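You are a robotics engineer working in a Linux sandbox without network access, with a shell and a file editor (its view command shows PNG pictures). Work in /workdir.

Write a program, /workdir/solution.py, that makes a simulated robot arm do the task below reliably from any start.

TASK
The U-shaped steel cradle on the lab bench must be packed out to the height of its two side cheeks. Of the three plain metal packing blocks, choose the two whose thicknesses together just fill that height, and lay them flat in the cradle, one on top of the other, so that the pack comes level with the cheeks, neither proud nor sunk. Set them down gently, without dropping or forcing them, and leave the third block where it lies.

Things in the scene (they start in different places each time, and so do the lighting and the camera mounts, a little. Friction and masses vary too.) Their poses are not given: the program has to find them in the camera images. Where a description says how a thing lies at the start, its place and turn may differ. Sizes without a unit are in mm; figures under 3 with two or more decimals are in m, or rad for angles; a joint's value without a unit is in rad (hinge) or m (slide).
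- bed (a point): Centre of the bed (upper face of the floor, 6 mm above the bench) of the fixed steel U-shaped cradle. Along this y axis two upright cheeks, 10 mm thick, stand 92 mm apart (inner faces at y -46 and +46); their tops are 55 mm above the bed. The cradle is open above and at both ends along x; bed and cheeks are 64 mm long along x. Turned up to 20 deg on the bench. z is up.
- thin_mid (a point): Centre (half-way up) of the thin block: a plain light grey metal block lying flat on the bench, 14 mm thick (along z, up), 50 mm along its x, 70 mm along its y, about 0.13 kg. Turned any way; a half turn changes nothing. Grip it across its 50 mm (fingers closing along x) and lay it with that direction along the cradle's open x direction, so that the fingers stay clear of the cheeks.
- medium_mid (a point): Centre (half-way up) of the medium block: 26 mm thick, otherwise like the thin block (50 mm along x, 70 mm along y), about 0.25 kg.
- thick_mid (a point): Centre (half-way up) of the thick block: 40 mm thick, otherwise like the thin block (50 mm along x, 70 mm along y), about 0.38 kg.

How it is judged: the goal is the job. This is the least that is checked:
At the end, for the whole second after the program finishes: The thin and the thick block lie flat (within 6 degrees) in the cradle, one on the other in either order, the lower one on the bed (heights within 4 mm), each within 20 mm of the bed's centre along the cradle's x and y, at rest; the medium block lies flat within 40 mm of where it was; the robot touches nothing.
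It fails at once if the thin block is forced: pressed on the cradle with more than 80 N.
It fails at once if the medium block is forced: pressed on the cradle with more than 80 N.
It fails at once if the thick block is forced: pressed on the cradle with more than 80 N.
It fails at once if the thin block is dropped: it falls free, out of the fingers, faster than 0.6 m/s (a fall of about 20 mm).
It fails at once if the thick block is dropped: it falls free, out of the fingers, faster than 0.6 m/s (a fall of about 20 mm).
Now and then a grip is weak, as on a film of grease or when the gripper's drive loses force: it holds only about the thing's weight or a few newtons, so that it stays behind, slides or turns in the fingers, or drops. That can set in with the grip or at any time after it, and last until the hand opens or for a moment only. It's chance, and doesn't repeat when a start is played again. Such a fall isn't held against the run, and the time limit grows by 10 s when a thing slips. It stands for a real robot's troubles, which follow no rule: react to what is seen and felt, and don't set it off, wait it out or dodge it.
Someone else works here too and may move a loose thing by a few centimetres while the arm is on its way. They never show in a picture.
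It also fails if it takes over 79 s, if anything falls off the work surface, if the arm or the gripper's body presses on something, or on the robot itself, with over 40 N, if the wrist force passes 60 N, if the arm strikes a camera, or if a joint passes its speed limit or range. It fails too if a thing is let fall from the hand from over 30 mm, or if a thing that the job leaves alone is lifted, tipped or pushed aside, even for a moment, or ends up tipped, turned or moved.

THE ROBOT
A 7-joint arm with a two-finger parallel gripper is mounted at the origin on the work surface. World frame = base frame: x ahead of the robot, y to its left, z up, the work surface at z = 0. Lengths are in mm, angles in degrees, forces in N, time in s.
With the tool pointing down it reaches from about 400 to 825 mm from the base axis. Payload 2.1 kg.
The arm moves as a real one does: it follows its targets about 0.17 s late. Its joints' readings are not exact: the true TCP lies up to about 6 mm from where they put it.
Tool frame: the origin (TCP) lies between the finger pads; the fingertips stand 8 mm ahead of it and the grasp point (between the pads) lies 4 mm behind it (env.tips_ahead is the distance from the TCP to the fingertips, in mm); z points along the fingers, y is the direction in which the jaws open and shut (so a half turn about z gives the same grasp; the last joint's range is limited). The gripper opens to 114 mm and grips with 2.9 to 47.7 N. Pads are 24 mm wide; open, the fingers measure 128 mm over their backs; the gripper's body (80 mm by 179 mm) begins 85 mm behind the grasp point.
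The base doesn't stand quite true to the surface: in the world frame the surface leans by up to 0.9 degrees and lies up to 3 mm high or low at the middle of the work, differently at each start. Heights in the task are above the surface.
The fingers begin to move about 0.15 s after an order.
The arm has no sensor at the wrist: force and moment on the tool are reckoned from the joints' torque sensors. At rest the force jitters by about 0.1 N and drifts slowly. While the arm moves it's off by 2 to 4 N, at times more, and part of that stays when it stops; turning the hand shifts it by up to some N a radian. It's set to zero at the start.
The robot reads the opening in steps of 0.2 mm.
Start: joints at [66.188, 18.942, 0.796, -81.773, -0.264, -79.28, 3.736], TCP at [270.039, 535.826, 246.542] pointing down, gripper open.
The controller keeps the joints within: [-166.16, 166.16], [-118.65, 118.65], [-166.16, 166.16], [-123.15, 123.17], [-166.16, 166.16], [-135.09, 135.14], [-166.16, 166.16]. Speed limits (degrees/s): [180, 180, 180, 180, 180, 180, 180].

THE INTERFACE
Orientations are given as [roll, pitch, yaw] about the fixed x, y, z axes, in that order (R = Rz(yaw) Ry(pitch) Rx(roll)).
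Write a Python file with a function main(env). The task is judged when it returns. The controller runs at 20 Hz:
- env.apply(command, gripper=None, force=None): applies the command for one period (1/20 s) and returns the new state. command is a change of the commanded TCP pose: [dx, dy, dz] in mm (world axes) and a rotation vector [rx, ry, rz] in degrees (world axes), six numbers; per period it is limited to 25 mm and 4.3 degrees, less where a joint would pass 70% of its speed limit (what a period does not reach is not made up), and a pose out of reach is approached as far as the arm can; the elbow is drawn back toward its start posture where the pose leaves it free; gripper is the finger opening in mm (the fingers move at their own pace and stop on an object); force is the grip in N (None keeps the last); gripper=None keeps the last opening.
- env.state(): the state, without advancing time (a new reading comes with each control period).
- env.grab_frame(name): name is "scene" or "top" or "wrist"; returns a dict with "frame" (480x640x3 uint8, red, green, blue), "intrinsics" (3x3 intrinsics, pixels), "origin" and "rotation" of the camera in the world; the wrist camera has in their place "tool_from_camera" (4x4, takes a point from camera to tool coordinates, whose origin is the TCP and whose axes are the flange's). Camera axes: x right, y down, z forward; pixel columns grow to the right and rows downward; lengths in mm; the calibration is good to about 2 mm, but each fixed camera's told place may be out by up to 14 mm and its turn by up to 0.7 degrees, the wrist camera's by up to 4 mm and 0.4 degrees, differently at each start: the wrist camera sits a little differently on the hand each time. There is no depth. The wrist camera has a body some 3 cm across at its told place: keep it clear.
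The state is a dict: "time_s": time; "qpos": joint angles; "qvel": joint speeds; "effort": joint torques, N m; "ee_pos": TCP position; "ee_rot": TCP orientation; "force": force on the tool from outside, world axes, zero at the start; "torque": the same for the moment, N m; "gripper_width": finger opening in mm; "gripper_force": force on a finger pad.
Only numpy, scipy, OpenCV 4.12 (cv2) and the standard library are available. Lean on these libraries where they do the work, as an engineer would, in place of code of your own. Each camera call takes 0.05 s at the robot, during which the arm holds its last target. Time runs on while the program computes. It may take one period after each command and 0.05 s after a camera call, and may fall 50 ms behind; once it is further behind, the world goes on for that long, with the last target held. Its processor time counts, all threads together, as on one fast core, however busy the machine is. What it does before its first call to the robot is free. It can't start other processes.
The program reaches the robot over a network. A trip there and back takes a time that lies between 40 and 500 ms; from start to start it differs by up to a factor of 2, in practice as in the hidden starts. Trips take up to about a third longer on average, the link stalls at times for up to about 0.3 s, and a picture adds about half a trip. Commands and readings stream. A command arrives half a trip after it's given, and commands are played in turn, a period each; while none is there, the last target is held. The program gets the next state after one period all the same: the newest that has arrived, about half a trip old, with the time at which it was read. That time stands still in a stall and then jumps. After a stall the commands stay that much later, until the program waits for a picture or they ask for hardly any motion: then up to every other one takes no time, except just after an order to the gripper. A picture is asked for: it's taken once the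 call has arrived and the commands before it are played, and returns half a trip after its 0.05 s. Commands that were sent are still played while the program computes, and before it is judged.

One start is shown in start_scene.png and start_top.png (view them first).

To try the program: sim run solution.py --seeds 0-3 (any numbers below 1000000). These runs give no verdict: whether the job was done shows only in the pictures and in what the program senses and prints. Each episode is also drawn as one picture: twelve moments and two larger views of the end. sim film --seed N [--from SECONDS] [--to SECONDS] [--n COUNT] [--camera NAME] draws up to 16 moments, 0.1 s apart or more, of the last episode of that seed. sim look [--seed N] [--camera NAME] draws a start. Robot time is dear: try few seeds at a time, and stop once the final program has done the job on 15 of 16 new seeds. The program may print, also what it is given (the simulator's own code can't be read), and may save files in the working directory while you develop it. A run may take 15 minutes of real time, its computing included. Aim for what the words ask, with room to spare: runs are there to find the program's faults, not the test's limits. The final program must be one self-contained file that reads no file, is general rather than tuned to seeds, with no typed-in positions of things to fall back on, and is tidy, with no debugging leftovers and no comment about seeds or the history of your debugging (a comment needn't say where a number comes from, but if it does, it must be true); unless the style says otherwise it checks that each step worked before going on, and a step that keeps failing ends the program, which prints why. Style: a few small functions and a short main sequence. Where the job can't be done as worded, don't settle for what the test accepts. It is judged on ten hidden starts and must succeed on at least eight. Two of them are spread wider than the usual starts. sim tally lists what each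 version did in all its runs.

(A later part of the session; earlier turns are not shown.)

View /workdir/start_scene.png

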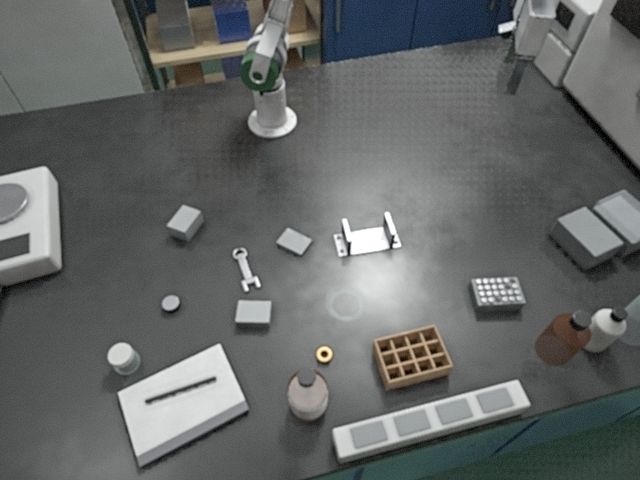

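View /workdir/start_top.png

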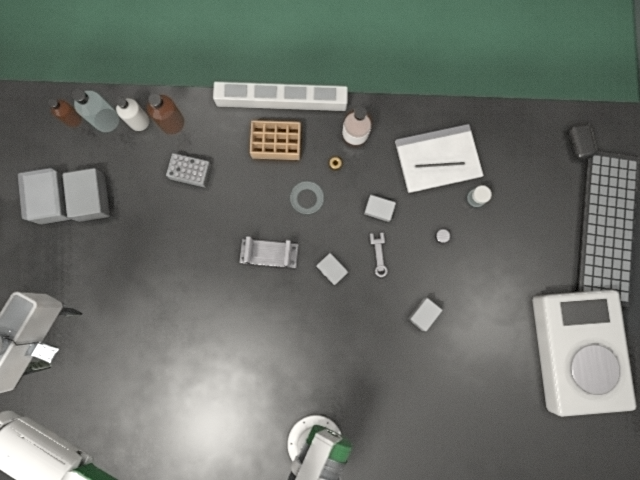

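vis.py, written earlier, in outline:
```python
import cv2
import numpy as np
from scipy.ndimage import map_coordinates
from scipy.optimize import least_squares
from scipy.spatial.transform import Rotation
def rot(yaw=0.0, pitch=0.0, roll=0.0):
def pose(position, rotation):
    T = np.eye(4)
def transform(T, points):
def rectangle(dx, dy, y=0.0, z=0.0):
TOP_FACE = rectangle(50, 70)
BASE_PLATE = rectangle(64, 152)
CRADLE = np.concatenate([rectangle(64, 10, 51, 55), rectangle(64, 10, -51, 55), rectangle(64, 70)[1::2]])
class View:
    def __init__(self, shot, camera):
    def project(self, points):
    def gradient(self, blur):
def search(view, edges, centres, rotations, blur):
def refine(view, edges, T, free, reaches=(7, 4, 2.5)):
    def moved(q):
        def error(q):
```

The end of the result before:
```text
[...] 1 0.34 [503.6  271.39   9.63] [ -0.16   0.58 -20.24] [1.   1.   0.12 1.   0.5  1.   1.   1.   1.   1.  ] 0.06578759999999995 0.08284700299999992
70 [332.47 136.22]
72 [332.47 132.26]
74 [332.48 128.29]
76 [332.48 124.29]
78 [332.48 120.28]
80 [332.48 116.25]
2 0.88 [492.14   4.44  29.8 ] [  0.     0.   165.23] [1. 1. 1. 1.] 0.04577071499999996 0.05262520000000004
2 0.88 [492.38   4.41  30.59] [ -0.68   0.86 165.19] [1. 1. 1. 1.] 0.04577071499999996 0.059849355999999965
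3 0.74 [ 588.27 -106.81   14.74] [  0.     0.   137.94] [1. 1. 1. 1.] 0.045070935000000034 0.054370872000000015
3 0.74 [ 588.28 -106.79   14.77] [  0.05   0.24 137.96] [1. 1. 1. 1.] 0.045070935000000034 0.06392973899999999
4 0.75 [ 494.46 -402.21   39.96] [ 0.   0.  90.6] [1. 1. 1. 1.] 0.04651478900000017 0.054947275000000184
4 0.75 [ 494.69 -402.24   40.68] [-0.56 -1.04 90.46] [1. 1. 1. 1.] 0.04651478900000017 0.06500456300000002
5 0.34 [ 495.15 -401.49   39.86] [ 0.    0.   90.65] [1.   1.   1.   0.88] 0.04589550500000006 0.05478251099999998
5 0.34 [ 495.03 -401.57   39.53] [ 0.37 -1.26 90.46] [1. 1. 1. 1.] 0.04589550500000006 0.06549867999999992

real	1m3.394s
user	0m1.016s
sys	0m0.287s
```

```bash
cd /workdir; cat > t2.py <<'E'
from vis import *
import pickle,time,sys
np.set_printoptions(precision=2,suppress=True,linewidth=200)
top=pickle.load(open('data/s_358222.pkl','rb'))['top']
def candidates(view, edges, z, yaws, room, count):
    centres = grid([400, 0, z], 600, 3)
    r = np.hypot(centres[:, 0], centres[:, 1])
    centres = centres[(r > 330) & (r < 840) & (centres[:, 0] > 150)]
    lines = cv2.Canny(cv2.GaussianBlur(view.grey,(0,0),0.8).astype(np.uint8), 25, 50)
    clear = cv2.distanceTransform(255 - lines, cv2.DIST_L2, 3)
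    px = view.project(centres)
    scale = np.linalg.norm(view.project(centres[0] + [0, 1, 0]) - px[0])
    gap = map_coordinates(clear, px.T[::-1], order=1, cval=1e3) / scale
    centres = centres[(gap >= room[0]) & (gap <= room[1])]
    R = [rot(y) for y in yaws]
    score, turn = search(view, edges, centres, R, 1.0)
    out = []
    for _ in range(count):
        i = score.argmax()
        out.append((score[i], pose(centres[i], R[turn[i]])))
        score[np.linalg.norm(centres - centres[i], axis=1) < 45] = 0
    return out,len(centres)
ims=[]
for s in range(100,140):
    im=cv2.imread(f'tops/{s}.png');top['frame']=im[:,:,::-1].copy()
    v=View(top,pose(top['origin'],rot(*top['rotation'][::-1])))
    t=time.process_time()
    B,n=candidates(v,TOP_FACE,27,np.arange(0,180,7.5),(17,30),5)
    C,m=candidates(v,BASE_PLATE,6,np.arange(-40,41,4),(0,36),2)
    print(s,n,m,round(time.process_time()-t,2),np.array([b[0] for b in B]),np.array([c[0] for c in C]),C[0][1][:2,3])
    for L,E,k in((B,TOP_FACE,3),(C,BASE_PLATE,1)):
        for i,(sc,T) in enumerate(L):
            cv2.polylines(im,[v.project(transform(T,E[:,0])).round().astype(np.int32)],True,(0,255,0) if i<k else (0,0,255))
    ims.append(im[100:360,140:540])
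cv2.imwrite('m.png',np.vstack([np.hstack(ims[i:i+5]) for i in range(0,40,5)]))
E
python3 t2.py
```

View /workdir/m.png

```text
100 8074 29114 0.97 [0.77 0.77 0.69 0.27 0.25] [0.56 0.46] [535. 138.]
101 8236 31567 1.01 [0.79 0.78 0.73 0.27 0.26] [0.6  0.37] [610. 324.]
102 8039 32117 1.0 [0.77 0.75 0.73 0.37 0.26] [0.61 0.44] [523. 183.]
103 7956 31136 1.0 [0.76 0.74 0.72 0.27 0.25] [0.6 0.5] [622. 231.]
104 9792 38603 1.19 [0.83 0.82 0.78 0.41 0.25] [0.62 0.39] [559. 132.]
105 8060 32700 1.04 [0.79 0.78 0.74 0.39 0.27] [0.56 0.52] [580. 267.]
106 9155 35771 1.13 [0.8  0.78 0.77 0.32 0.27] [0.54 0.47] [676. 141.]
107 8732 32668 1.03 [0.77 0.76 0.75 0.28 0.26] [0.72 0.42] [547. 138.]
108 7933 30288 0.96 [0.77 0.76 0.73 0.27 0.27] [0.74 0.42] [556. 102.]
109 8811 33735 1.05 [0.82 0.8  0.79 0.27 0.26] [0.68 0.51] [601. 162.]
110 9226 35097 1.06 [0.81 0.74 0.73 0.42 0.27] [0.64 0.44] [472. 213.]
111 8379 33311 1.02 [0.79 0.78 0.73 0.27 0.25] [0.62 0.46] [553. 156.]
112 8860 33497 1.01 [0.82 0.81 0.81 0.32 0.28] [0.54 0.5 ] [529. 195.]
113 8224 29028 0.92 [0.82 0.76 0.72 0.29 0.27] [0.69 0.46] [439. 153.]
114 9509 36043 1.08 [0.81 0.77 0.71 0.32 0.27] [0.7  0.53] [445. 189.]
115 8952 35129 1.08 [0.79 0.78 0.75 0.33 0.28] [0.68 0.4 ] [580. 210.]
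116 8788 32183 1.01 [0.77 0.77 0.71 0.27 0.26] [0.55 0.43] [529. 252.]
117 8987 36304 1.13 [0.81 0.79 0.76 0.31 0.28] [0.65 0.46] [529. 171.]
118 8128 33313 1.06 [0.8  0.76 0.69 0.31 0.27] [0.61 0.47] [511. 294.]
119 9603 35967 1.12 [0.78 0.74 0.74 0.3  0.27] [0.77 0.55] [463. 336.]
120 6460 26836 0.89 [0.78 0.77 0.75 0.28 0.26] [0.55 0.46] [688.  69.]
121 7964 32169 1.05 [0.8  0.8  0.75 0.29 0.26] [0.63 0.46] [535. 120.]
122 7996 30574 0.96 [0.78 0.78 0.76 0.38 0.25] [0.62 0.5 ] [487. 264.]
123 8023 34306 1.02 [0.81 0.8  0.76 0.33 0.26] [0.62 0.49] [520. 150.]
124 8009 30691 0.97 [0.81 0.77 0.72 0.37 0.27] [0.66 0.4 ] [583. 153.]
125 8970 33659 1.02 [0.79 0.77 0.76 0.34 0.26] [0.53 0.4 ] [589. 243.]
126 8764 32622 0.99 [0.8  0.8  0.73 0.28 0.26] [0.65 0.47] [544. 291.]
127 9325 35029 1.06 [0.8  0.77 0.7  0.28 0.28] [0.7  0.34] [394. 222.]
128 7687 31181 0.99 [0.83 0.8  0.67 0.27 0.27] [0.65 0.55] [643. 120.]
129 8835 32781 1.01 [0.8  0.8  0.75 0.26 0.25] [0.59 0.49] [526. 114.]
130 9792 36954 1.1 [0.81 0.8  0.72 0.31 0.23] [0.52 0.47] [556. 240.]
131 8570 33054 1.01 [0.78 0.76 0.75 0.28 0.27] [0.68 0.51] [484. 159.]
132 9033 32930 1.02 [0.79 0.76 0.75 0.43 0.26] [0.61 0.43] [406. 309.]
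133 8064 31782 0.96 [0.8  0.74 0.72 0.38 0.23] [0.55 0.44] [520. 222.]
134 8753 33943 1.01 [0.79 0.77 0.73 0.39 0.27] [0.64 0.45] [454. 177.]
135 8642 33420 1.03 [0.8  0.8  0.69 0.33 0.29] [0.58 0.46] [562. 261.]
136 8552 29760 0.97 [0.79 0.78 0.75 0.29 0.26] [0.72 0.42] [385. 285.]
137 8195 32840 1.0 [0.81 0.78 0.78 0.3  0.28] [0.69 0.46] [526.  90.]
138 7977 31831 0.97 [0.76 0.74 0.74 0.24 0.24] [0.62 0.41] [550. 156.]
139 9263 36466 1.09 [0.81 0.81 0.75 0.33 0.28] [0.6  0.52] [490. 165.]
```

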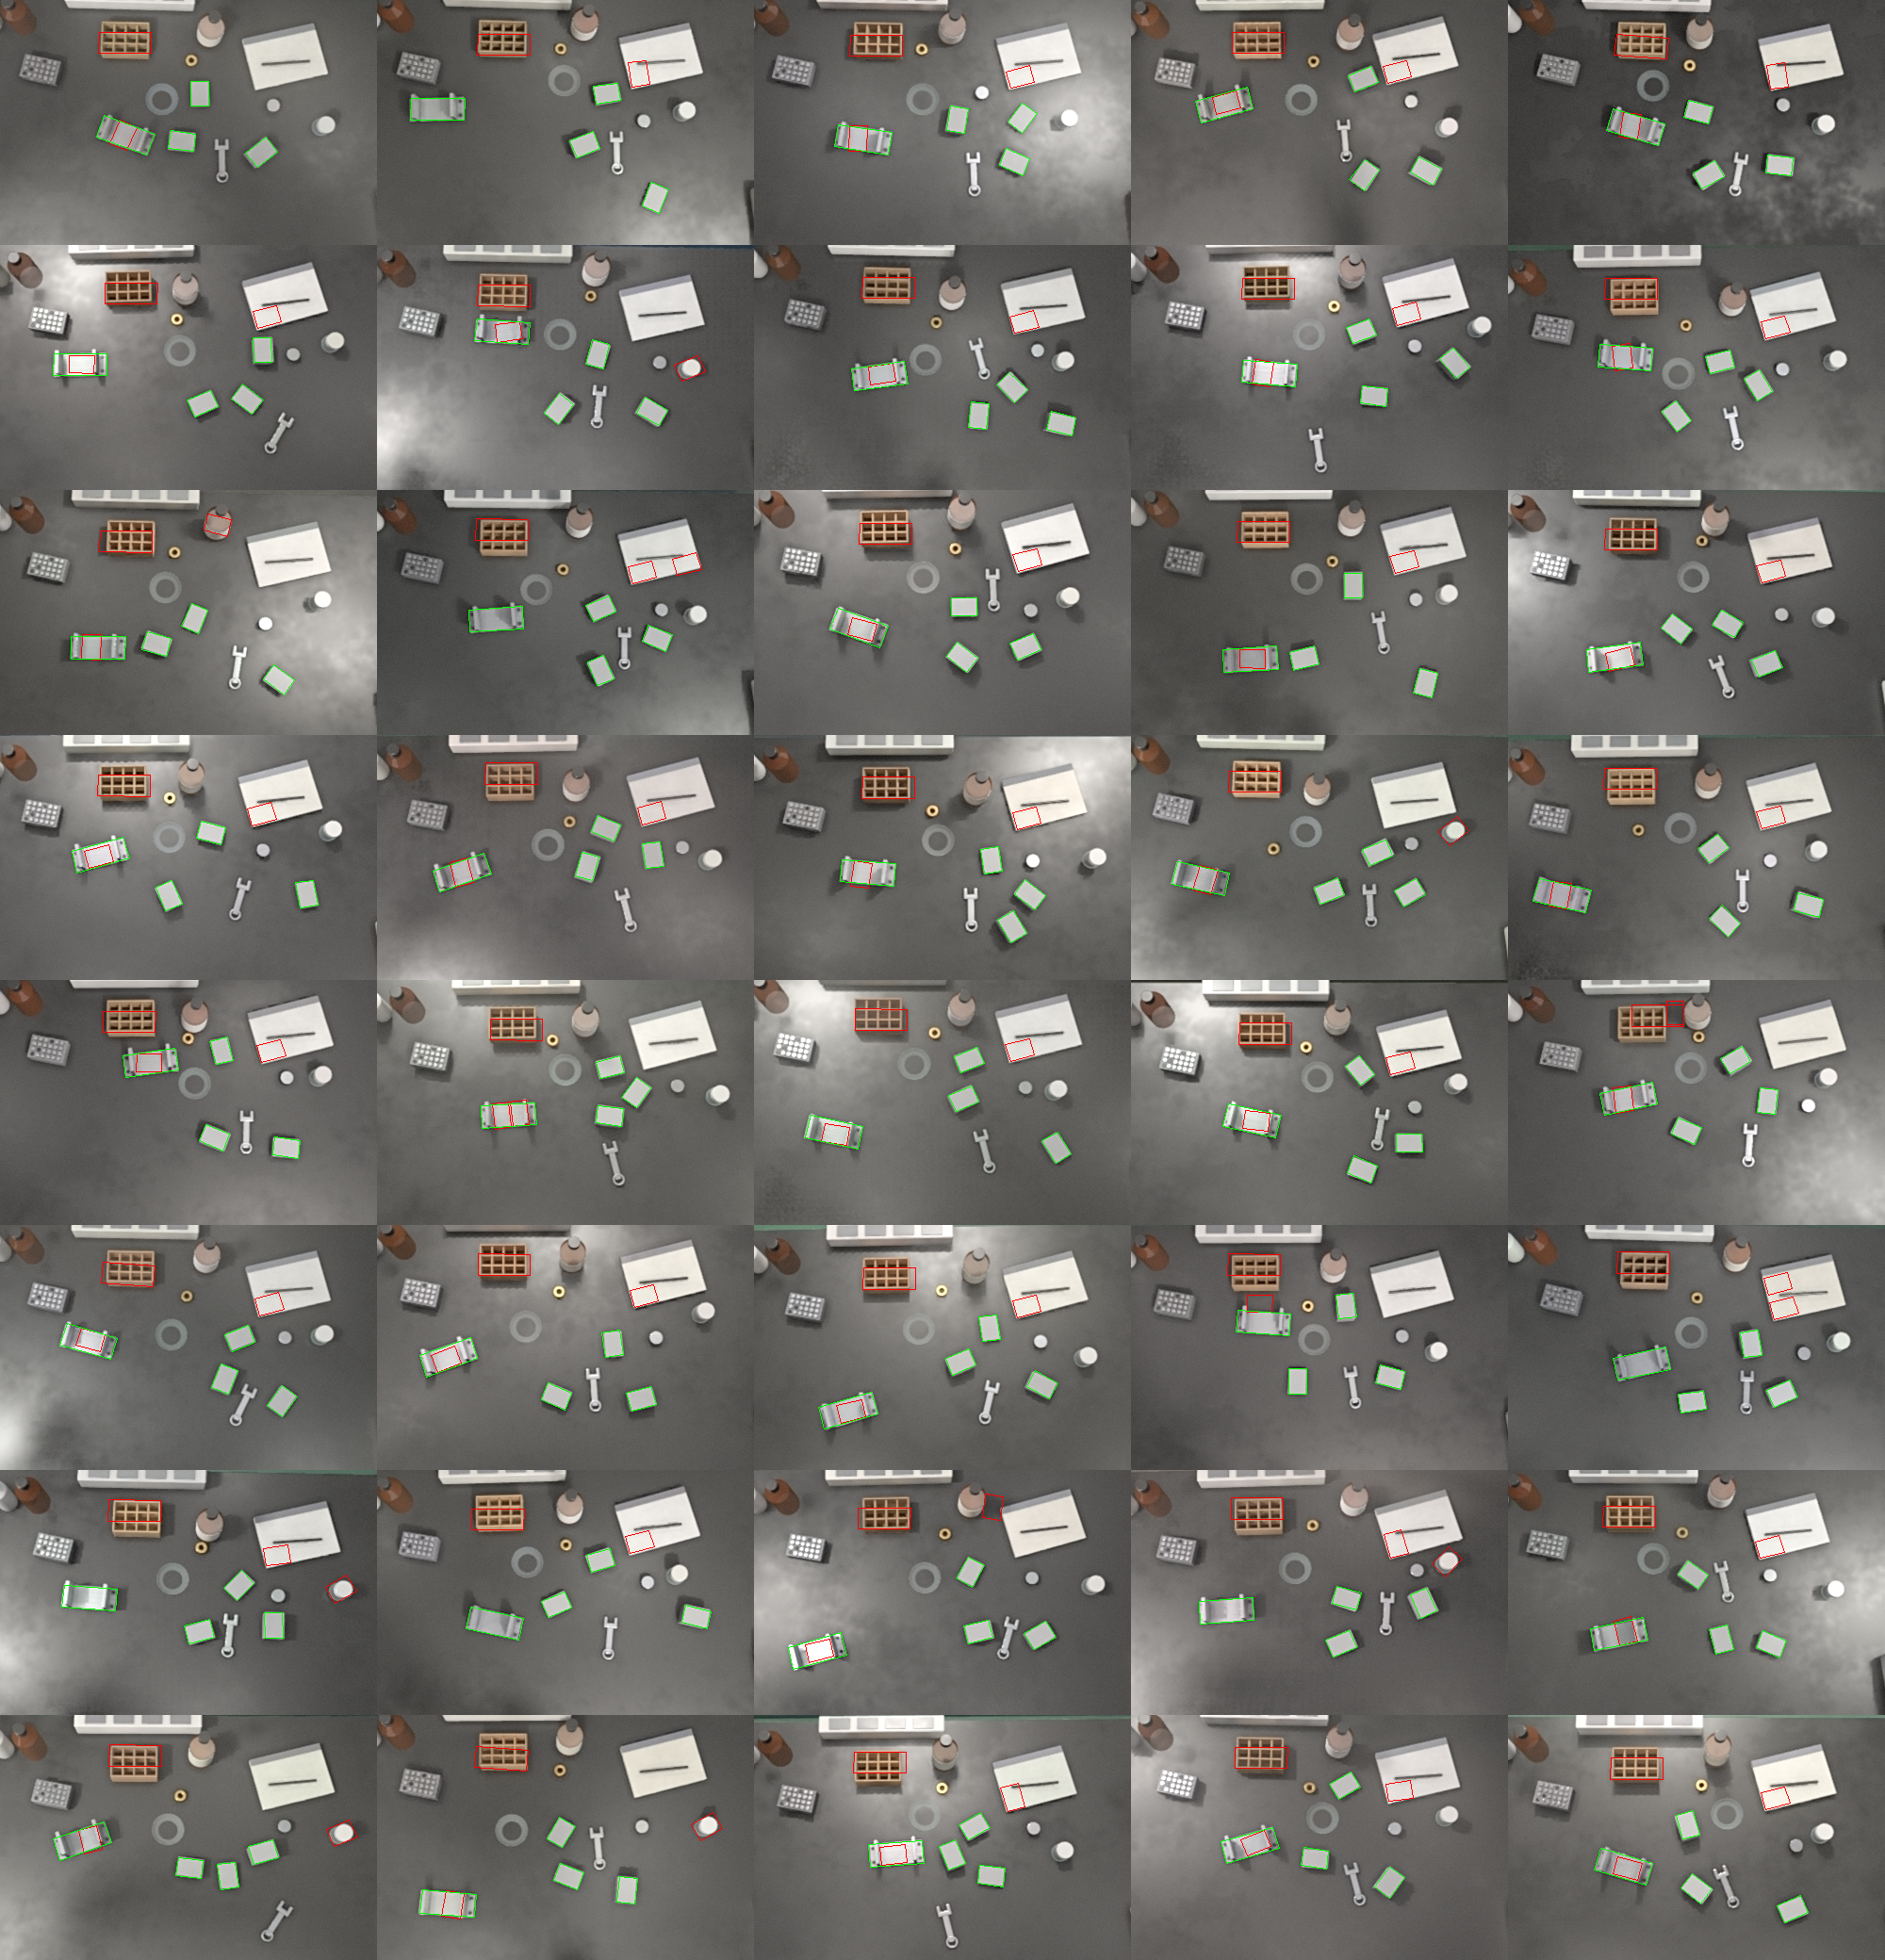

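```bash
cd /workdir; cat > solution.py <<'E'
"""Pack the cradle level with its cheeks, using the two blocks whose thicknesses fill it.

The top camera finds things roughly; the wrist camera measures them by fitting edge models.
Poses are 4x4 matrices with z up. The hand's jaws close along its y axis, and the models of
block and cradle are laid out so that their frames are parallel to the hand's at work.
A block's origin is the middle of its top face, the cradle's the middle of its bed.
"""
from itertools import combinations

import cv2
import numpy as np
from scipy.ndimage import map_coordinates, uniform_filter1d
from scipy.optimize import least_squares
from scipy.spatial.transform import Rotation

THICKNESSES = (14, 26, 40)
BLOCK_LENGTH, BLOCK_WIDTH = 70, 50
BED_HEIGHT, CHEEK_HEIGHT = 6, 55
OPENING, GRIP_FORCE = 74, 22
TRAVEL_HEIGHT = 130
SPEED, TURN_RATE = 380, 78
ATTEMPTS = 4


class Failure(Exception):
    """A step that keeps failing: it ends the program."""


class Setback(Exception):
    """A step went wrong in a way that a new attempt can mend."""


# ---------------------------------------------------------------- geometry

def pose(position=(0, 0, 0), yaw=0, pitch=0, roll=0):
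    T = np.eye(4)
    T[:3, :3] = Rotation.from_euler("ZYX", [yaw, pitch, roll], degrees=True).as_matrix()
    T[:3, 3] = position
    return T


def coordinates(T):
    """x, y, z, yaw, pitch, roll."""
    return np.r_[T[:3, 3], Rotation.from_matrix(T[:3, :3]).as_euler("ZYX", degrees=True)]


def transform(T, points):
    return points @ T[:3, :3].T + T[:3, 3]


def tilt(T):
    return np.degrees(np.arccos(min(T[2, 2], 1)))


def facing(T, yaw):
    """The pose or its half turn, whichever is nearer to the given yaw."""
    return T if np.cos(np.radians(coordinates(T)[3] - yaw)) > 0 else T @ pose(yaw=180)


def grid(centre, radius, step, levels=(0,)):
    axis = np.arange(-radius, radius + step / 2, step)
    return np.stack(np.meshgrid(axis, axis, levels), axis=-1).reshape(-1, 3) + centre


def rectangle(dx, dy, centre=(0, 0, 0)):
    corners = np.array([[1, 1, 0], [1, -1, 0], [-1, -1, 0], [-1, 1, 0]]) * [dx / 2, dy / 2, 0] + centre
    return np.stack([corners, np.roll(corners, -1, axis=0)], axis=1)


TOP_FACE = rectangle(BLOCK_LENGTH, BLOCK_WIDTH)
BASE_PLATE = rectangle(152, 64)
CHEEKS_AND_BED = np.concatenate([rectangle(10, 64, (51, 0, CHEEK_HEIGHT))[[0, 1, 3]],
                                 rectangle(10, 64, (-51, 0, CHEEK_HEIGHT))[[1, 2, 3]],
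                                 rectangle(70, 64)[[1, 3]]])
LEVEL, TILTED = [0, 1, 2, 3], [0, 1, 2, 3, 4, 5]  # which coordinates a fit may change


# ---------------------------------------------------------------- vision

class View:
    """A picture together with the pose of the camera that took it."""

    def __init__(self, shot, camera):
        self.colour = shot["frame"]
        self.grey = cv2.cvtColor(self.colour, cv2.COLOR_RGB2GRAY).astype(np.float32)
        self.matrix = shot["intrinsics"] @ np.linalg.inv(camera)[:3]

    def project(self, points):
        p = points @ self.matrix[:, :3].T + self.matrix[:, 3]
        return p[..., :2] / p[..., 2:]

    def smooth(self, blur):
        return cv2.GaussianBlur(self.grey, (0, 0), blur)

    def clearance(self, points):
        """Distance in mm from each point to the nearest edge in the picture."""
        edges = cv2.Canny(self.smooth(0.8).astype(np.uint8), 25, 50)
        distance = cv2.distanceTransform(255 - edges, cv2.DIST_L2, 3)
        px = self.project(points)
        scale = np.linalg.norm(self.project(points + [0, 1, 0]) - px, axis=-1)
        return sample(distance, px) / scale


def sample(image, px):
    return map_coordinates(image, [px[..., 1], px[..., 0]], order=1, mode="nearest")


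def search(view, model, centres, turns, blur, count):
    """The best placements of an edge model, well apart, by the gradient across its edges."""
    smooth = view.smooth(blur)
    gradient = (cv2.Sobel(smooth, -1, 1, 0) + 1j * cv2.Sobel(smooth, -1, 0, 1)) * blur / 8
    gradient = np.pad(gradient / (abs(gradient) + 6), 1)
    rows, columns = gradient.shape
    scores = []
    for turn in turns:
        ends = view.project(centres[:, None, None] + transform(turn, model))
        ends = ends.astype(np.float32).view(np.complex64)
        span = ends[:, :, 1] - ends[:, :, 0]
        px = ends[:, :, 0] + (1.5 + 1.5j) + span * np.linspace(0.1, 0.9, 6, dtype=np.float32)
        g = gradient[px.imag.astype(int).clip(0, rows - 1), px.real.astype(int).clip(0, columns - 1)]
        g *= span.conj() / abs(span)
        strength = abs(g.imag.mean(-1)) - abs(g.real).mean(-1)
        scores.append(np.log(strength.clip(0.03)).mean(-1))
    score, best_turn = np.max(scores, axis=0), np.argmax(scores, axis=0)
    found = []
    while len(found) < count and score.max() > -np.inf:
        i = score.argmax()
        found.append(pose(centres[i]) @ turns[best_turn[i]])
        score[np.linalg.norm((centres - centres[i])[:, :2], axis=1) < 40] = -np.inf
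    return found


def refine(view, model, T, free):
    """Fit an edge model to the picture; also gives the share of it that lies on an edge."""
    smooth = view.smooth(0.8)
    points = model[:, :1] + np.linspace(0.08, 0.92, 16)[:, None] * (model[:, 1:] - model[:, :1])

    def moved(change):
        q = np.zeros(6)
        q[free] = change
        return T @ pose(q[:3], *q[3:])

    def error(change):
        return ((view.project(transform(moved(change), points)) - px) * normal).sum(-1) - offset

    for reach in (7, 4, 2.5):
        px = view.project(transform(T, points))
        normal = (px[:, -1:] - px[:, :1])[..., ::-1] * [1, -1]
        normal /= np.linalg.norm(normal, axis=-1, keepdims=True)
        steps = np.arange(-reach, reach + 0.1, 0.25)
        profile = sample(smooth, px[:, :, None] + steps[:, None] * normal[:, :, None])
        slope, steps = abs(profile[..., 4:] - profile[..., :-4]), steps[2:-2]
        offset = steps[(slope * np.exp(-0.5 * (steps / reach) ** 2)).argmax(-1)]
        seen = slope.max(-1) > 2.5
        fit = least_squares(lambda change: error(change)[seen], np.zeros(len(free)),
                            loss="cauchy", f_scale=0.7, max_nfev=15)
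        support = np.mean(seen & (abs(error(fit.x)) < 1.2))
        T = moved(fit.x)
    return T, support


def scan(view, model, height, yaws, room, count):
    """Rough poses of colourless things within reach, best first; room bounds their plain middle."""
    centres = grid([400, 0, height], 600, 3)
    radius = np.hypot(centres[:, 0], centres[:, 1])
    centres = centres[(radius > 350) & (radius < 830) & (centres[:, 0] > 150)]
    chroma = cv2.blur(np.ptp(view.colour, axis=2), (15, 15))
    gap = view.clearance(centres)
    centres = centres[(gap >= room[0]) & (gap <= room[1]) & (sample(chroma, view.project(centres)) < 35)]
    return search(view, model, centres, [pose(yaw=yaw) for yaw in yaws], 1.0, count)


def scan_blocks(view):
    return scan(view, TOP_FACE, np.mean(THICKNESSES), np.arange(0, 180, 7.5), (17, 30), 5)


def see_blocks(view, centres, yaws):
    """Poses of the blocks whose top faces show about the given centres."""
    blocks = []
    for guess in search(view, TOP_FACE, centres, [pose(yaw=yaw) for yaw in yaws], 2.5, 3):
        block, support = refine(view, TOP_FACE, guess, LEVEL)
        leaning, leaning_support = refine(view, TOP_FACE, block, TILTED)
        if 5 < tilt(leaning) < 35 and leaning_support > support + 0.05:
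            block, support = leaning, leaning_support
        print("   block", coordinates(block).round(1), round(support, 2), round(tilt(leaning), 1))
        if support > 0.7:
            blocks.append(block)
    return blocks


def see_held(view, hand, expected):
    """Pose of the held block in the hand, where it may have slid or turned between the pads."""
    slides = np.mgrid[-16:17:2, 0:1, -26:7:2].reshape(3, -1).T + expected[:3, 3]
    turns = [pose(yaw=coordinates(hand)[3], pitch=pitch) for pitch in range(-60, 61, 4)]
    guess, = search(view, TOP_FACE, transform(hand, slides), turns, 2.5, 1)
    block, support = refine(view, TOP_FACE, guess, [0, 1, 2, 3, 4])
    print("   held", coordinates(np.linalg.inv(hand) @ block).round(1), round(support, 2), expected[:3, 3].round(1))
    return np.linalg.inv(hand) @ block if support > 0.7 else None


# ---------------------------------------------------------------- motion

class Arm:
    """Streams hand poses (x, y, z, yaw, pitch, roll) and watches the grip while holding."""

    def __init__(self, env):
        self.env = env
        self.holding = False
        self.target = coordinates(self.hand())

    def hand(self):
        state = self.env.state()
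        return pose(state["ee_pos"], *state["ee_rot"][::-1]) @ pose(roll=180)

    def step(self, target, **gripper):
        turn = pose(target[:3], *target[3:])[:3, :3] @ pose(self.target[:3], *self.target[3:])[:3, :3].T
        command = np.r_[target[:3] - self.target[:3], Rotation.from_matrix(turn).as_rotvec(degrees=True)]
        self.target = target
        state = self.env.apply(command, **gripper)
        if self.holding and state["gripper_width"] < BLOCK_WIDTH - 6:
            self.holding = False
            raise Setback("it slipped out of the fingers")
        return state

    def wait(self, periods):
        return [self.step(self.target) for _ in range(periods)]

    def move(self, goal, via=(), speed=SPEED):
        """Go to a pose by way of some points, rounding the corners and easing in and out."""
        goal = coordinates(goal)
        points = np.array([self.target[:3], *via, goal[:3]])
        along = np.r_[0, np.cumsum(np.linalg.norm(np.diff(points, axis=0), axis=1) + 1e-6)]
        turn = goal[3:] - self.target[3:]
        duration = max(along[-1] / speed, np.linalg.norm(turn) / TURN_RATE)
        share = np.pad(np.linspace(0, 1, int(duration * 20) + 2), 3, mode="edge")
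        path = np.c_[np.transpose([np.interp(share * along[-1], along, axis) for axis in points.T]),
                     self.target[3:] + share[:, None] * turn]
        for target in uniform_filter1d(path, 7, axis=0, mode="nearest")[1:]:
            self.step(target)

    def rise(self, height):
        if self.target[2] < height - 3:
            self.move(pose([*self.target[:2], height], *self.target[3:]), speed=200)

    def travel(self, goal):
        """Up, across above the things on the bench, and down."""
        self.rise(TRAVEL_HEIGHT)
        overhead = goal.copy()
        overhead[2, 3] = max(goal[2, 3], TRAVEL_HEIGHT)
        self.move(overhead)
        if overhead[2, 3] > goal[2, 3]:
            self.move(goal, speed=200)

    def creep(self, direction, distance, lead):
        """Advance until a touch is felt and take the load off again; says whether it touched.

        The target never leads the reading by more than `lead`, which bounds the contact
        force however late the readings come.
        """
        start = self.target.copy()
        origin = self.hand()[:3, 3]
        unloaded = self.env.state()["force"]
        ordered = reached = 0
        for _ in range(300):
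            ordered = min(ordered + lead / 7, reached + lead, distance + 1)
            state = self.step(start + np.r_[direction * ordered, 0, 0, 0])
            reached = (state["ee_pos"] - origin) @ direction
            if (unloaded - state["force"]) @ direction > 6:
                self.step(start + np.r_[direction * reached, 0, 0, 0])
                return True
            if reached >= distance:
                return False
        raise Failure("the arm does not follow its targets")

    def jaws(self, opening):
        """Open or close the fingers and wait until they stand; gives their opening."""
        self.holding = False
        before = self.step(self.target, gripper=opening, force=GRIP_FORCE)["gripper_width"]
        for _ in range(15):
            first, _, last = self.wait(3)
            width = last["gripper_width"]
            still = abs(width - first["gripper_width"]) < 0.3 and last["time_s"] > first["time_s"]
            if abs(width - opening) < 3 or (still and abs(width - before) > 3):
                break
        return width

    def look(self):
        """A wrist picture, taken at rest."""
        self.wait(6)
        for _ in range(4):
            shot = self.env.grab_frame("wrist")
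            if np.abs(self.env.state()["qvel"]).max() < 1.2:
                break
        self.target = coordinates(self.hand())
        return View(shot, self.hand() @ pose(roll=180) @ shot["tool_from_camera"])

    def look_at(self, point, yaw):
        """A wrist picture from above, with the point clear of the fingers."""
        self.travel(pose([*point[:2], TRAVEL_HEIGHT], yaw) @ pose([-25, 0, 0]))
        return self.look()


def route(overview, start, cradle):
    """Way points over bare bench that enter the cradle by an open end, not over a cheek."""
    gates = transform(cradle, np.array([[0, 85, 0], [0, -85, 0]]))
    vias = grid((start + cradle[:3, 3]) / 2, 200, 40)
    paths = np.array([[start, via, gate] for via in vias for gate in gates]) * [1, 1, 0]
    legs = np.diff(paths, axis=1)
    points = paths[:, :-1, None] + np.linspace(0, 1, 20)[:, None] * legs[:, :, None]
    radius = np.linalg.norm(points, axis=-1)
    cost = 1 + 5 * (1 - overview.clearance(points) / 60).clip(0) + 100 * ((radius < 405) | (radius > 760))
    return paths[(cost.mean(-1) * np.linalg.norm(legs, axis=-1)).sum(-1).argmin(), 1:, :2]


# ---------------------------------------------------------------- the job

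def handy_yaw(point):
    """A yaw that leaves the last joint a quarter turn either way and is near the cradle's."""
    return np.degrees(np.arctan2(point[1], point[0])) + 40


def take_overview(env):
    shot = env.grab_frame("top")
    return View(shot, pose(shot["origin"], *shot["rotation"][::-1]))


def find_cradle(arm, overview):
    for rough in scan(overview, BASE_PLATE, BED_HEIGHT, np.arange(50, 131, 5), (3, 36), 3):
        yaw = coordinates(rough)[3]
        view = arm.look_at(rough[:3, 3], yaw)
        turns = [pose(yaw=yaw + turn) for turn in range(-9, 10, 3)]
        guess, = search(view, CHEEKS_AND_BED, grid(rough[:3, 3], 45, 2, (-6, 0, 6)), turns, 2.0, 1)
        cradle, support = refine(view, CHEEKS_AND_BED, guess, LEVEL)
        print("   cradle", coordinates(cradle).round(1), round(support, 2))
        if support > 0.65:
            return cradle
    raise Failure("the cradle was not found")


def find_blocks(arm, overview):
    """Each block's pose by its thickness, told apart by the heights of their top faces."""
    rough = [T[:3, 3] for T in scan_blocks(overview)]
    blocks = []
    for point in sorted(rough[:3], key=lambda p: -p[1]) + rough[3:]:
        view = arm.look_at(point, handy_yaw(point))
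        for block in see_blocks(view, grid(point, 66, 3, (-9, 9)), range(0, 180, 5)):
            known = [np.linalg.norm(block[:2, 3] - other[:2, 3]) < 70 and abs(block[2, 3] - other[2, 3]) < 6
                     for other in blocks]
            if not any(known):
                blocks.append(block)
        if len(blocks) == len(THICKNESSES):
            blocks.sort(key=lambda T: T[2, 3])
            if np.ptp([T[2, 3] for T in blocks] - np.array(THICKNESSES)) > 11:
                raise Failure("the blocks' heights do not match their thicknesses")
            return dict(zip(THICKNESSES, blocks))
    raise Failure(f"{len(blocks)} blocks were found instead of {len(THICKNESSES)}")


def find_again(arm, point, thickness, others):
    """Look for a block about a point, and failing that all over the bench."""
    def is_other(T):
        return any(np.linalg.norm(T[:2, 3] - other[:2, 3]) < 60 and abs(T[2, 3] - other[2, 3]) < 6
                   and tilt(T) < 5 for other in others)

    def places():
        yield point
        arm.travel(pose([300, 500, 250], 60))
        yield from (T[:3, 3] for T in scan_blocks(take_overview(arm.env)) if not is_other(T))

    for place in places():
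        view = arm.look_at(place, arm.target[3])
        centres = grid([*place[:2], thickness], 75, 3, (3, 22, 41))
        for block in see_blocks(view, centres, range(0, 180, 5)):
            if not is_other(block):
                return block
    raise Failure(f"the {thickness} mm block is lost, or no longer lies flat")


def pick(arm, block, thickness):
    """Grip a block across its width; gives its pose in the hand."""
    standoff = pose([0, 0, arm.env.tips_ahead + 10])
    block = facing(block, handy_yaw(block[:3, 3]))
    arm.travel(block @ standoff)
    yaws = coordinates(block)[3] + np.arange(-9, 10, 3)
    seen = see_blocks(arm.look(), grid(block[:3, 3], 12, 1.5), yaws)
    if not seen or abs(seen[0][2, 3] - block[2, 3]) > 6:
        raise Setback("it is not where it was seen")
    block = seen[0]
    arm.move(block @ standoff, speed=100)
    arm.wait(6)

    # The thin block needs the fingertips so low that the bench is felt for, not trusted to sight.
    feel = thickness < 20 and block[2, 3] < thickness + 15
    depth = thickness + 7 if feel else 0.65 * thickness
    up = block[:3, 2]
    if arm.creep(-up, 10 + depth, lead=4.5):
        if (block[:3, 3] - arm.hand()[:3, 3]) @ up + arm.env.tips_ahead < 7:
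            raise Setback("the fingers met something on the way down")
        arm.step(arm.target + np.r_[2.5 * up, 0, 0, 0])
    width = arm.jaws(0)
    print("   grip", width, arm.env.state()["gripper_force"], arm.env.state()["time_s"])
    if abs(width - BLOCK_WIDTH) > 3:
        raise Setback(f"the fingers closed to {width:.0f} mm")
    arm.holding = True
    return np.linalg.inv(arm.hand()) @ block


def place(arm, held, thickness, seat, cradle, overview):
    """Carry the held block over its seat, and lower it until it rests there."""
    height = cradle[2, 3] + CHEEK_HEIGHT + 12 + thickness - held[2, 3]
    arm.rise(height)
    via = [[*point, height] for point in route(overview, arm.target[:3], cradle)]
    arm.move(pose([*seat[:2, 3], height], coordinates(seat)[3]), via, speed=300)

    view = arm.look()
    seen = see_held(view, arm.hand(), held)
    gap = 25 if seen is None else 6
    x, y, z, _, pitch, _ = coordinates(held if seen is None else seen)
    held = pose([x, y, z], pitch=np.clip(pitch, -30, 30) if abs(pitch) > 4 else 0)
    above = pose([0, 0, gap]) @ seat @ np.linalg.inv(held)
    if abs(pitch) > 4:
        arm.move(pose([0, 0, height - above[2, 3]]) @ above)
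    arm.move(above, speed=150)
    arm.wait(8)
    touched = arm.creep(np.array([0, 0, -1]), gap + 5, lead=3)
    print("   set", touched, round(arm.hand()[2, 3] - above[2, 3] + gap, 1), arm.env.state()["time_s"])
    arm.jaws(OPENING)


def is_seated(block, seat):
    x, y, z = (np.linalg.inv(seat) @ block)[:3, 3]
    return max(abs(x), abs(y)) < 10 and abs(z) < 4 and tilt(block) < 5


def pack(arm, blocks, thickness, seat, cradle, overview):
    """Bring one block to its seat and see that it lies there, trying again after a mishap."""
    others = [T for key, T in blocks.items() if key != thickness]
    for _ in range(ATTEMPTS):
        try:
            held = pick(arm, blocks[thickness], thickness)
            place(arm, held, thickness, seat, cradle, overview)
        except Setback as setback:
            print(f"{thickness} mm block: {setback}", arm.env.state()["time_s"])
        last_place = arm.hand()[:3, 3]
        arm.jaws(OPENING)
        blocks[thickness] = find_again(arm, last_place, thickness, others)
        if is_seated(blocks[thickness], seat):
            return
    raise Failure(f"the {thickness} mm block is not seated after {ATTEMPTS} attempts")


def main(env):
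    pair = min(combinations(THICKNESSES, 2), key=lambda two: abs(sum(two) - CHEEK_HEIGHT))
    overview = take_overview(env)
    arm = Arm(env)
    arm.step(arm.target, gripper=OPENING)
    try:
        cradle = find_cradle(arm, overview)
        blocks = find_blocks(arm, overview)
        level = 0
        for thickness in sorted(pair, reverse=True):
            print("t", env.state()["time_s"])
            level += thickness
            pack(arm, blocks, thickness, cradle @ pose([0, 0, level]), cradle, overview)
    except Failure as failure:
        print(f"Stopped: {failure}.")
        return
    x, y, z = (np.linalg.inv(cradle) @ blocks[min(pair)])[:3, 3]
    print(f"Packed: the top is {z - CHEEK_HEIGHT:+.1f} mm from the cheeks' and {np.hypot(x, y):.1f} mm off centre.")
E
cat > mkdev.sh <<'E'
cat solution.py > dev.py
cat >> dev.py <<'P'

_main=main
def main(env):
    import pickle
    class W:
        tips_ahead=env.tips_ahead
        def state(s): return env.state()
        def apply(s,c,**k):
            r=env.apply(c,**k); log.append((c,k,r)); return r
        def grab_frame(s,n):
            f=env.grab_frame(n); shots.append(dict(f,state=env.state(),name=n)); return f
    log=[];shots=[]
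    np.set_printoptions(suppress=True,linewidth=200)
    try: _main(W())
    finally:
        n='/workdir/data/r_%d.pkl'%int(abs(shots[0]['origin'][0]*100)); print(n)
        pickle.dump((shots,log),open(n,'wb'))
P
E
cat > t3.py <<'E'
from solution import *
import pickle,time
top=pickle.load(open('data/s_358222.pkl','rb'))['top']
for s in range(100,140):
    top['frame']=cv2.imread(f'tops/{s}.png')[:,:,::-1].copy()
    v=View(top,pose(top['origin'],*top['rotation'][::-1]));t=time.process_time()
    C=scan(v, BASE_PLATE, BED_HEIGHT, np.arange(50, 131, 5), (3, 36), 3);t1=time.process_time()
    B=scan_blocks(v);t2=time.process_time();r=route(v,B[0][:3,3],C[0])
    print(s,coordinates(C[0])[[0,1,3]].round(),[b[:2,3].tolist() for b in B[:3]],r.round().tolist(),np.round([t1-t,t2-t1,time.process_time()-t2],2))
E
python3 t3.py
```

```text
100 [535. 138.  70.] [[652.0, -72.0], [517.0, -21.0], [487.0, -240.0]] [[634.0, 33.0], [615.0, 109.0]] [0.47 0.29 0.01]
101 [610. 324.  90.] [[508.0, -93.0], [652.0, -156.0], [364.0, -282.0]] [[479.0, 36.0], [525.0, 324.0]] [0.5  0.3  0.01]
102 [526. 183.  80.] [[460.0, -237.0], [577.0, -81.0], [583.0, -261.0]] [[413.0, 173.0], [442.0, 198.0]] [0.53 0.32 0.01]
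103 [622. 231. 105.] [[436.0, -330.0], [424.0, -162.0], [694.0, -162.0]] [[529.0, -210.0], [540.0, 209.0]] [0.49 0.3  0.01]
104 [556. 132.  75.] [[598.0, -45.0], [451.0, -267.0], [424.0, -72.0]] [[417.0, 44.0], [474.0, 154.0]] [0.61 0.35 0.01]
105 [580. 267.  90.] [[481.0, -201.0], [469.0, -81.0], [619.0, -249.0]] [[450.0, 233.0], [495.0, 267.0]] [0.51 0.29 0.01]
106 [673. 141.  90.] [[454.0, -21.0], [448.0, -276.0], [607.0, -129.0]] [[524.0, 60.0], [588.0, 141.0]] [0.54 0.33 0.01]
107 [547. 138. 100.] [[436.0, -141.0], [514.0, -231.0], [415.0, -363.0]] [[452.0, 118.0], [463.0, 123.0]] [0.5  0.31 0.01]
108 [556. 102.  85.] [[673.0, -156.0], [490.0, -189.0], [583.0, -414.0]] [[414.0, 53.0], [471.0, 109.0]] [0.47 0.3  0.01]
109 [601. 162.  85.] [[433.0, 18.0], [520.0, -210.0], [586.0, -105.0]] [[397.0, 90.0], [516.0, 169.0]] [0.5  0.32 0.01]
110 [472. 213.  90.] [[553.0, -57.0], [385.0, -285.0], [481.0, 48.0]] [[592.0, 198.0], [557.0, 213.0]] [0.53 0.3  0.01]
111 [553. 156.  95.] [[499.0, -291.0], [409.0, -135.0], [580.0, -138.0]] [[486.0, -28.0], [468.0, 149.0]] [0.49 0.31 0.01]
112 [529. 195.  70.] [[445.0, -93.0], [475.0, -267.0], [586.0, -99.0]] [[607.0, 91.0], [609.0, 166.0]] [0.5  0.32 0.01]
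113 [439. 153.  95.] [[376.0, -327.0], [442.0, 3.0], [646.0, -135.0]] [[608.0, 113.0], [524.0, 160.0]] [0.46 0.31 0.01]
114 [445. 189.  95.] [[523.0, 15.0], [538.0, -126.0], [427.0, -231.0]] [[564.0, 142.0], [530.0, 196.0]] [0.53 0.33 0.01]
115 [580. 210. 105.] [[640.0, -102.0], [469.0, -366.0], [463.0, 15.0]] [[570.0, -66.0], [498.0, 188.0]] [0.54 0.32 0.01]
116 [529. 252. 110.] [[652.0, -153.0], [577.0, -282.0], [544.0, -99.0]] [[430.0, 90.0], [449.0, 223.0]] [0.51 0.32 0.01]
117 [529. 171.  85.] [[562.0, -174.0], [379.0, -228.0], [466.0, -279.0]] [[386.0, 158.0], [444.0, 178.0]] [0.53 0.34 0.01]
118 [511. 297.  80.] [[472.0, -288.0], [475.0, -66.0], [586.0, -201.0]] [[412.0, -116.0], [427.0, 312.0]] [0.54 0.32 0.01]
119 [463. 336.  75.] [[595.0, -87.0], [439.0, -345.0], [394.0, -117.0]] [[529.0, 4.0], [545.0, 314.0]] [0.55 0.34 0.01]
120 [688.  69.  95.] [[472.0, -111.0], [445.0, -306.0], [718.0, -132.0]] [[540.0, 19.0], [603.0, 62.0]] [0.45 0.27 0.01]
121 [535. 120.  95.] [[598.0, -237.0], [532.0, -162.0], [670.0, -165.0]] [[406.0, 22.0], [450.0, 113.0]] [0.51 0.3  0.01]
122 [487. 264.  80.] [[691.0, -114.0], [445.0, -351.0], [580.0, -99.0]] [[549.0, 75.0], [571.0, 249.0]] [0.53 0.31 0.01]
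123 [523. 153.  75.] [[457.0, -285.0], [661.0, -153.0], [385.0, -156.0]] [[530.0, -66.0], [605.0, 131.0]] [0.51 0.31 0.01]
124 [583. 153. 100.] [[574.0, -237.0], [490.0, -12.0], [691.0, -150.0]] [[578.0, -2.0], [499.0, 138.0]] [0.48 0.3  0.01]
125 [589. 243.  75.] [[481.0, -138.0], [424.0, -294.0], [598.0, -183.0]] [[455.0, 212.0], [507.0, 265.0]] [0.51 0.32 0.01]
126 [544. 291. 110.] [[433.0, -15.0], [427.0, -246.0], [580.0, -174.0]] [[448.0, 258.0], [464.0, 262.0]] [0.51 0.32 0.01]
127 [394. 219. 105.] [[625.0, -171.0], [529.0, -90.0], [463.0, -309.0]] [[510.0, 144.0], [476.0, 241.0]] [0.54 0.35 0.01]
128 [643. 120.  85.] [[487.0, -234.0], [475.0, 21.0], [688.0, -114.0]] [[565.0, -137.0], [558.0, 127.0]] [0.48 0.31 0.01]
129 [526. 114. 105.] [[418.0, -27.0], [442.0, -273.0], [580.0, -192.0]] [[432.0, 84.0], [444.0, 92.0]] [0.52 0.31 0.01]
130 [559. 237.  85.] [[589.0, -180.0], [460.0, -69.0], [478.0, -273.0]] [[454.0, 148.0], [474.0, 244.0]] [0.54 0.33 0.01]
131 [487. 159.  75.] [[535.0, -15.0], [502.0, -399.0], [661.0, -138.0]] [[551.0, 72.0], [569.0, 137.0]] [0.51 0.32 0.01]
132 [406. 309. 105.] [[451.0, -306.0], [460.0, -138.0], [628.0, -117.0]] [[548.0, -198.0], [488.0, 331.0]] [0.51 0.32 0.01]
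133 [517. 225.  95.] [[427.0, -99.0], [553.0, -114.0], [541.0, -327.0]] [[392.0, 143.0], [432.0, 218.0]] [0.49 0.32 0.01]
134 [451. 177. 100.] [[439.0, -108.0], [427.0, -243.0], [619.0, -30.0]] [[565.0, 114.0], [535.0, 192.0]] [0.51 0.32 0.01]
135 [574. 228. 110.] [[484.0, -42.0], [463.0, -147.0], [529.0, -246.0]] [[489.0, 173.0], [494.0, 199.0]] [0.51 0.32 0.01]
136 [385. 288.  85.] [[460.0, -48.0], [583.0, -27.0], [424.0, -204.0]] [[502.0, 240.0], [470.0, 281.0]] [0.48 0.31 0.01]
137 [526.  90.  95.] [[520.0, -66.0], [463.0, -174.0], [601.0, -129.0]] [[403.0, 52.0], [441.0, 83.0]] [0.5  0.3  0.01]
138 [553. 156. 105.] [[721.0, -111.0], [448.0, -231.0], [511.0, -27.0]] [[677.0, 102.0], [635.0, 178.0]] [0.5  0.31 0.01]
139 [490. 162.  75.] [[427.0, -39.0], [373.0, -300.0], [604.0, -15.0]] [[578.0, 102.0], [572.0, 140.0]] [0.54 0.33 0.01]
```

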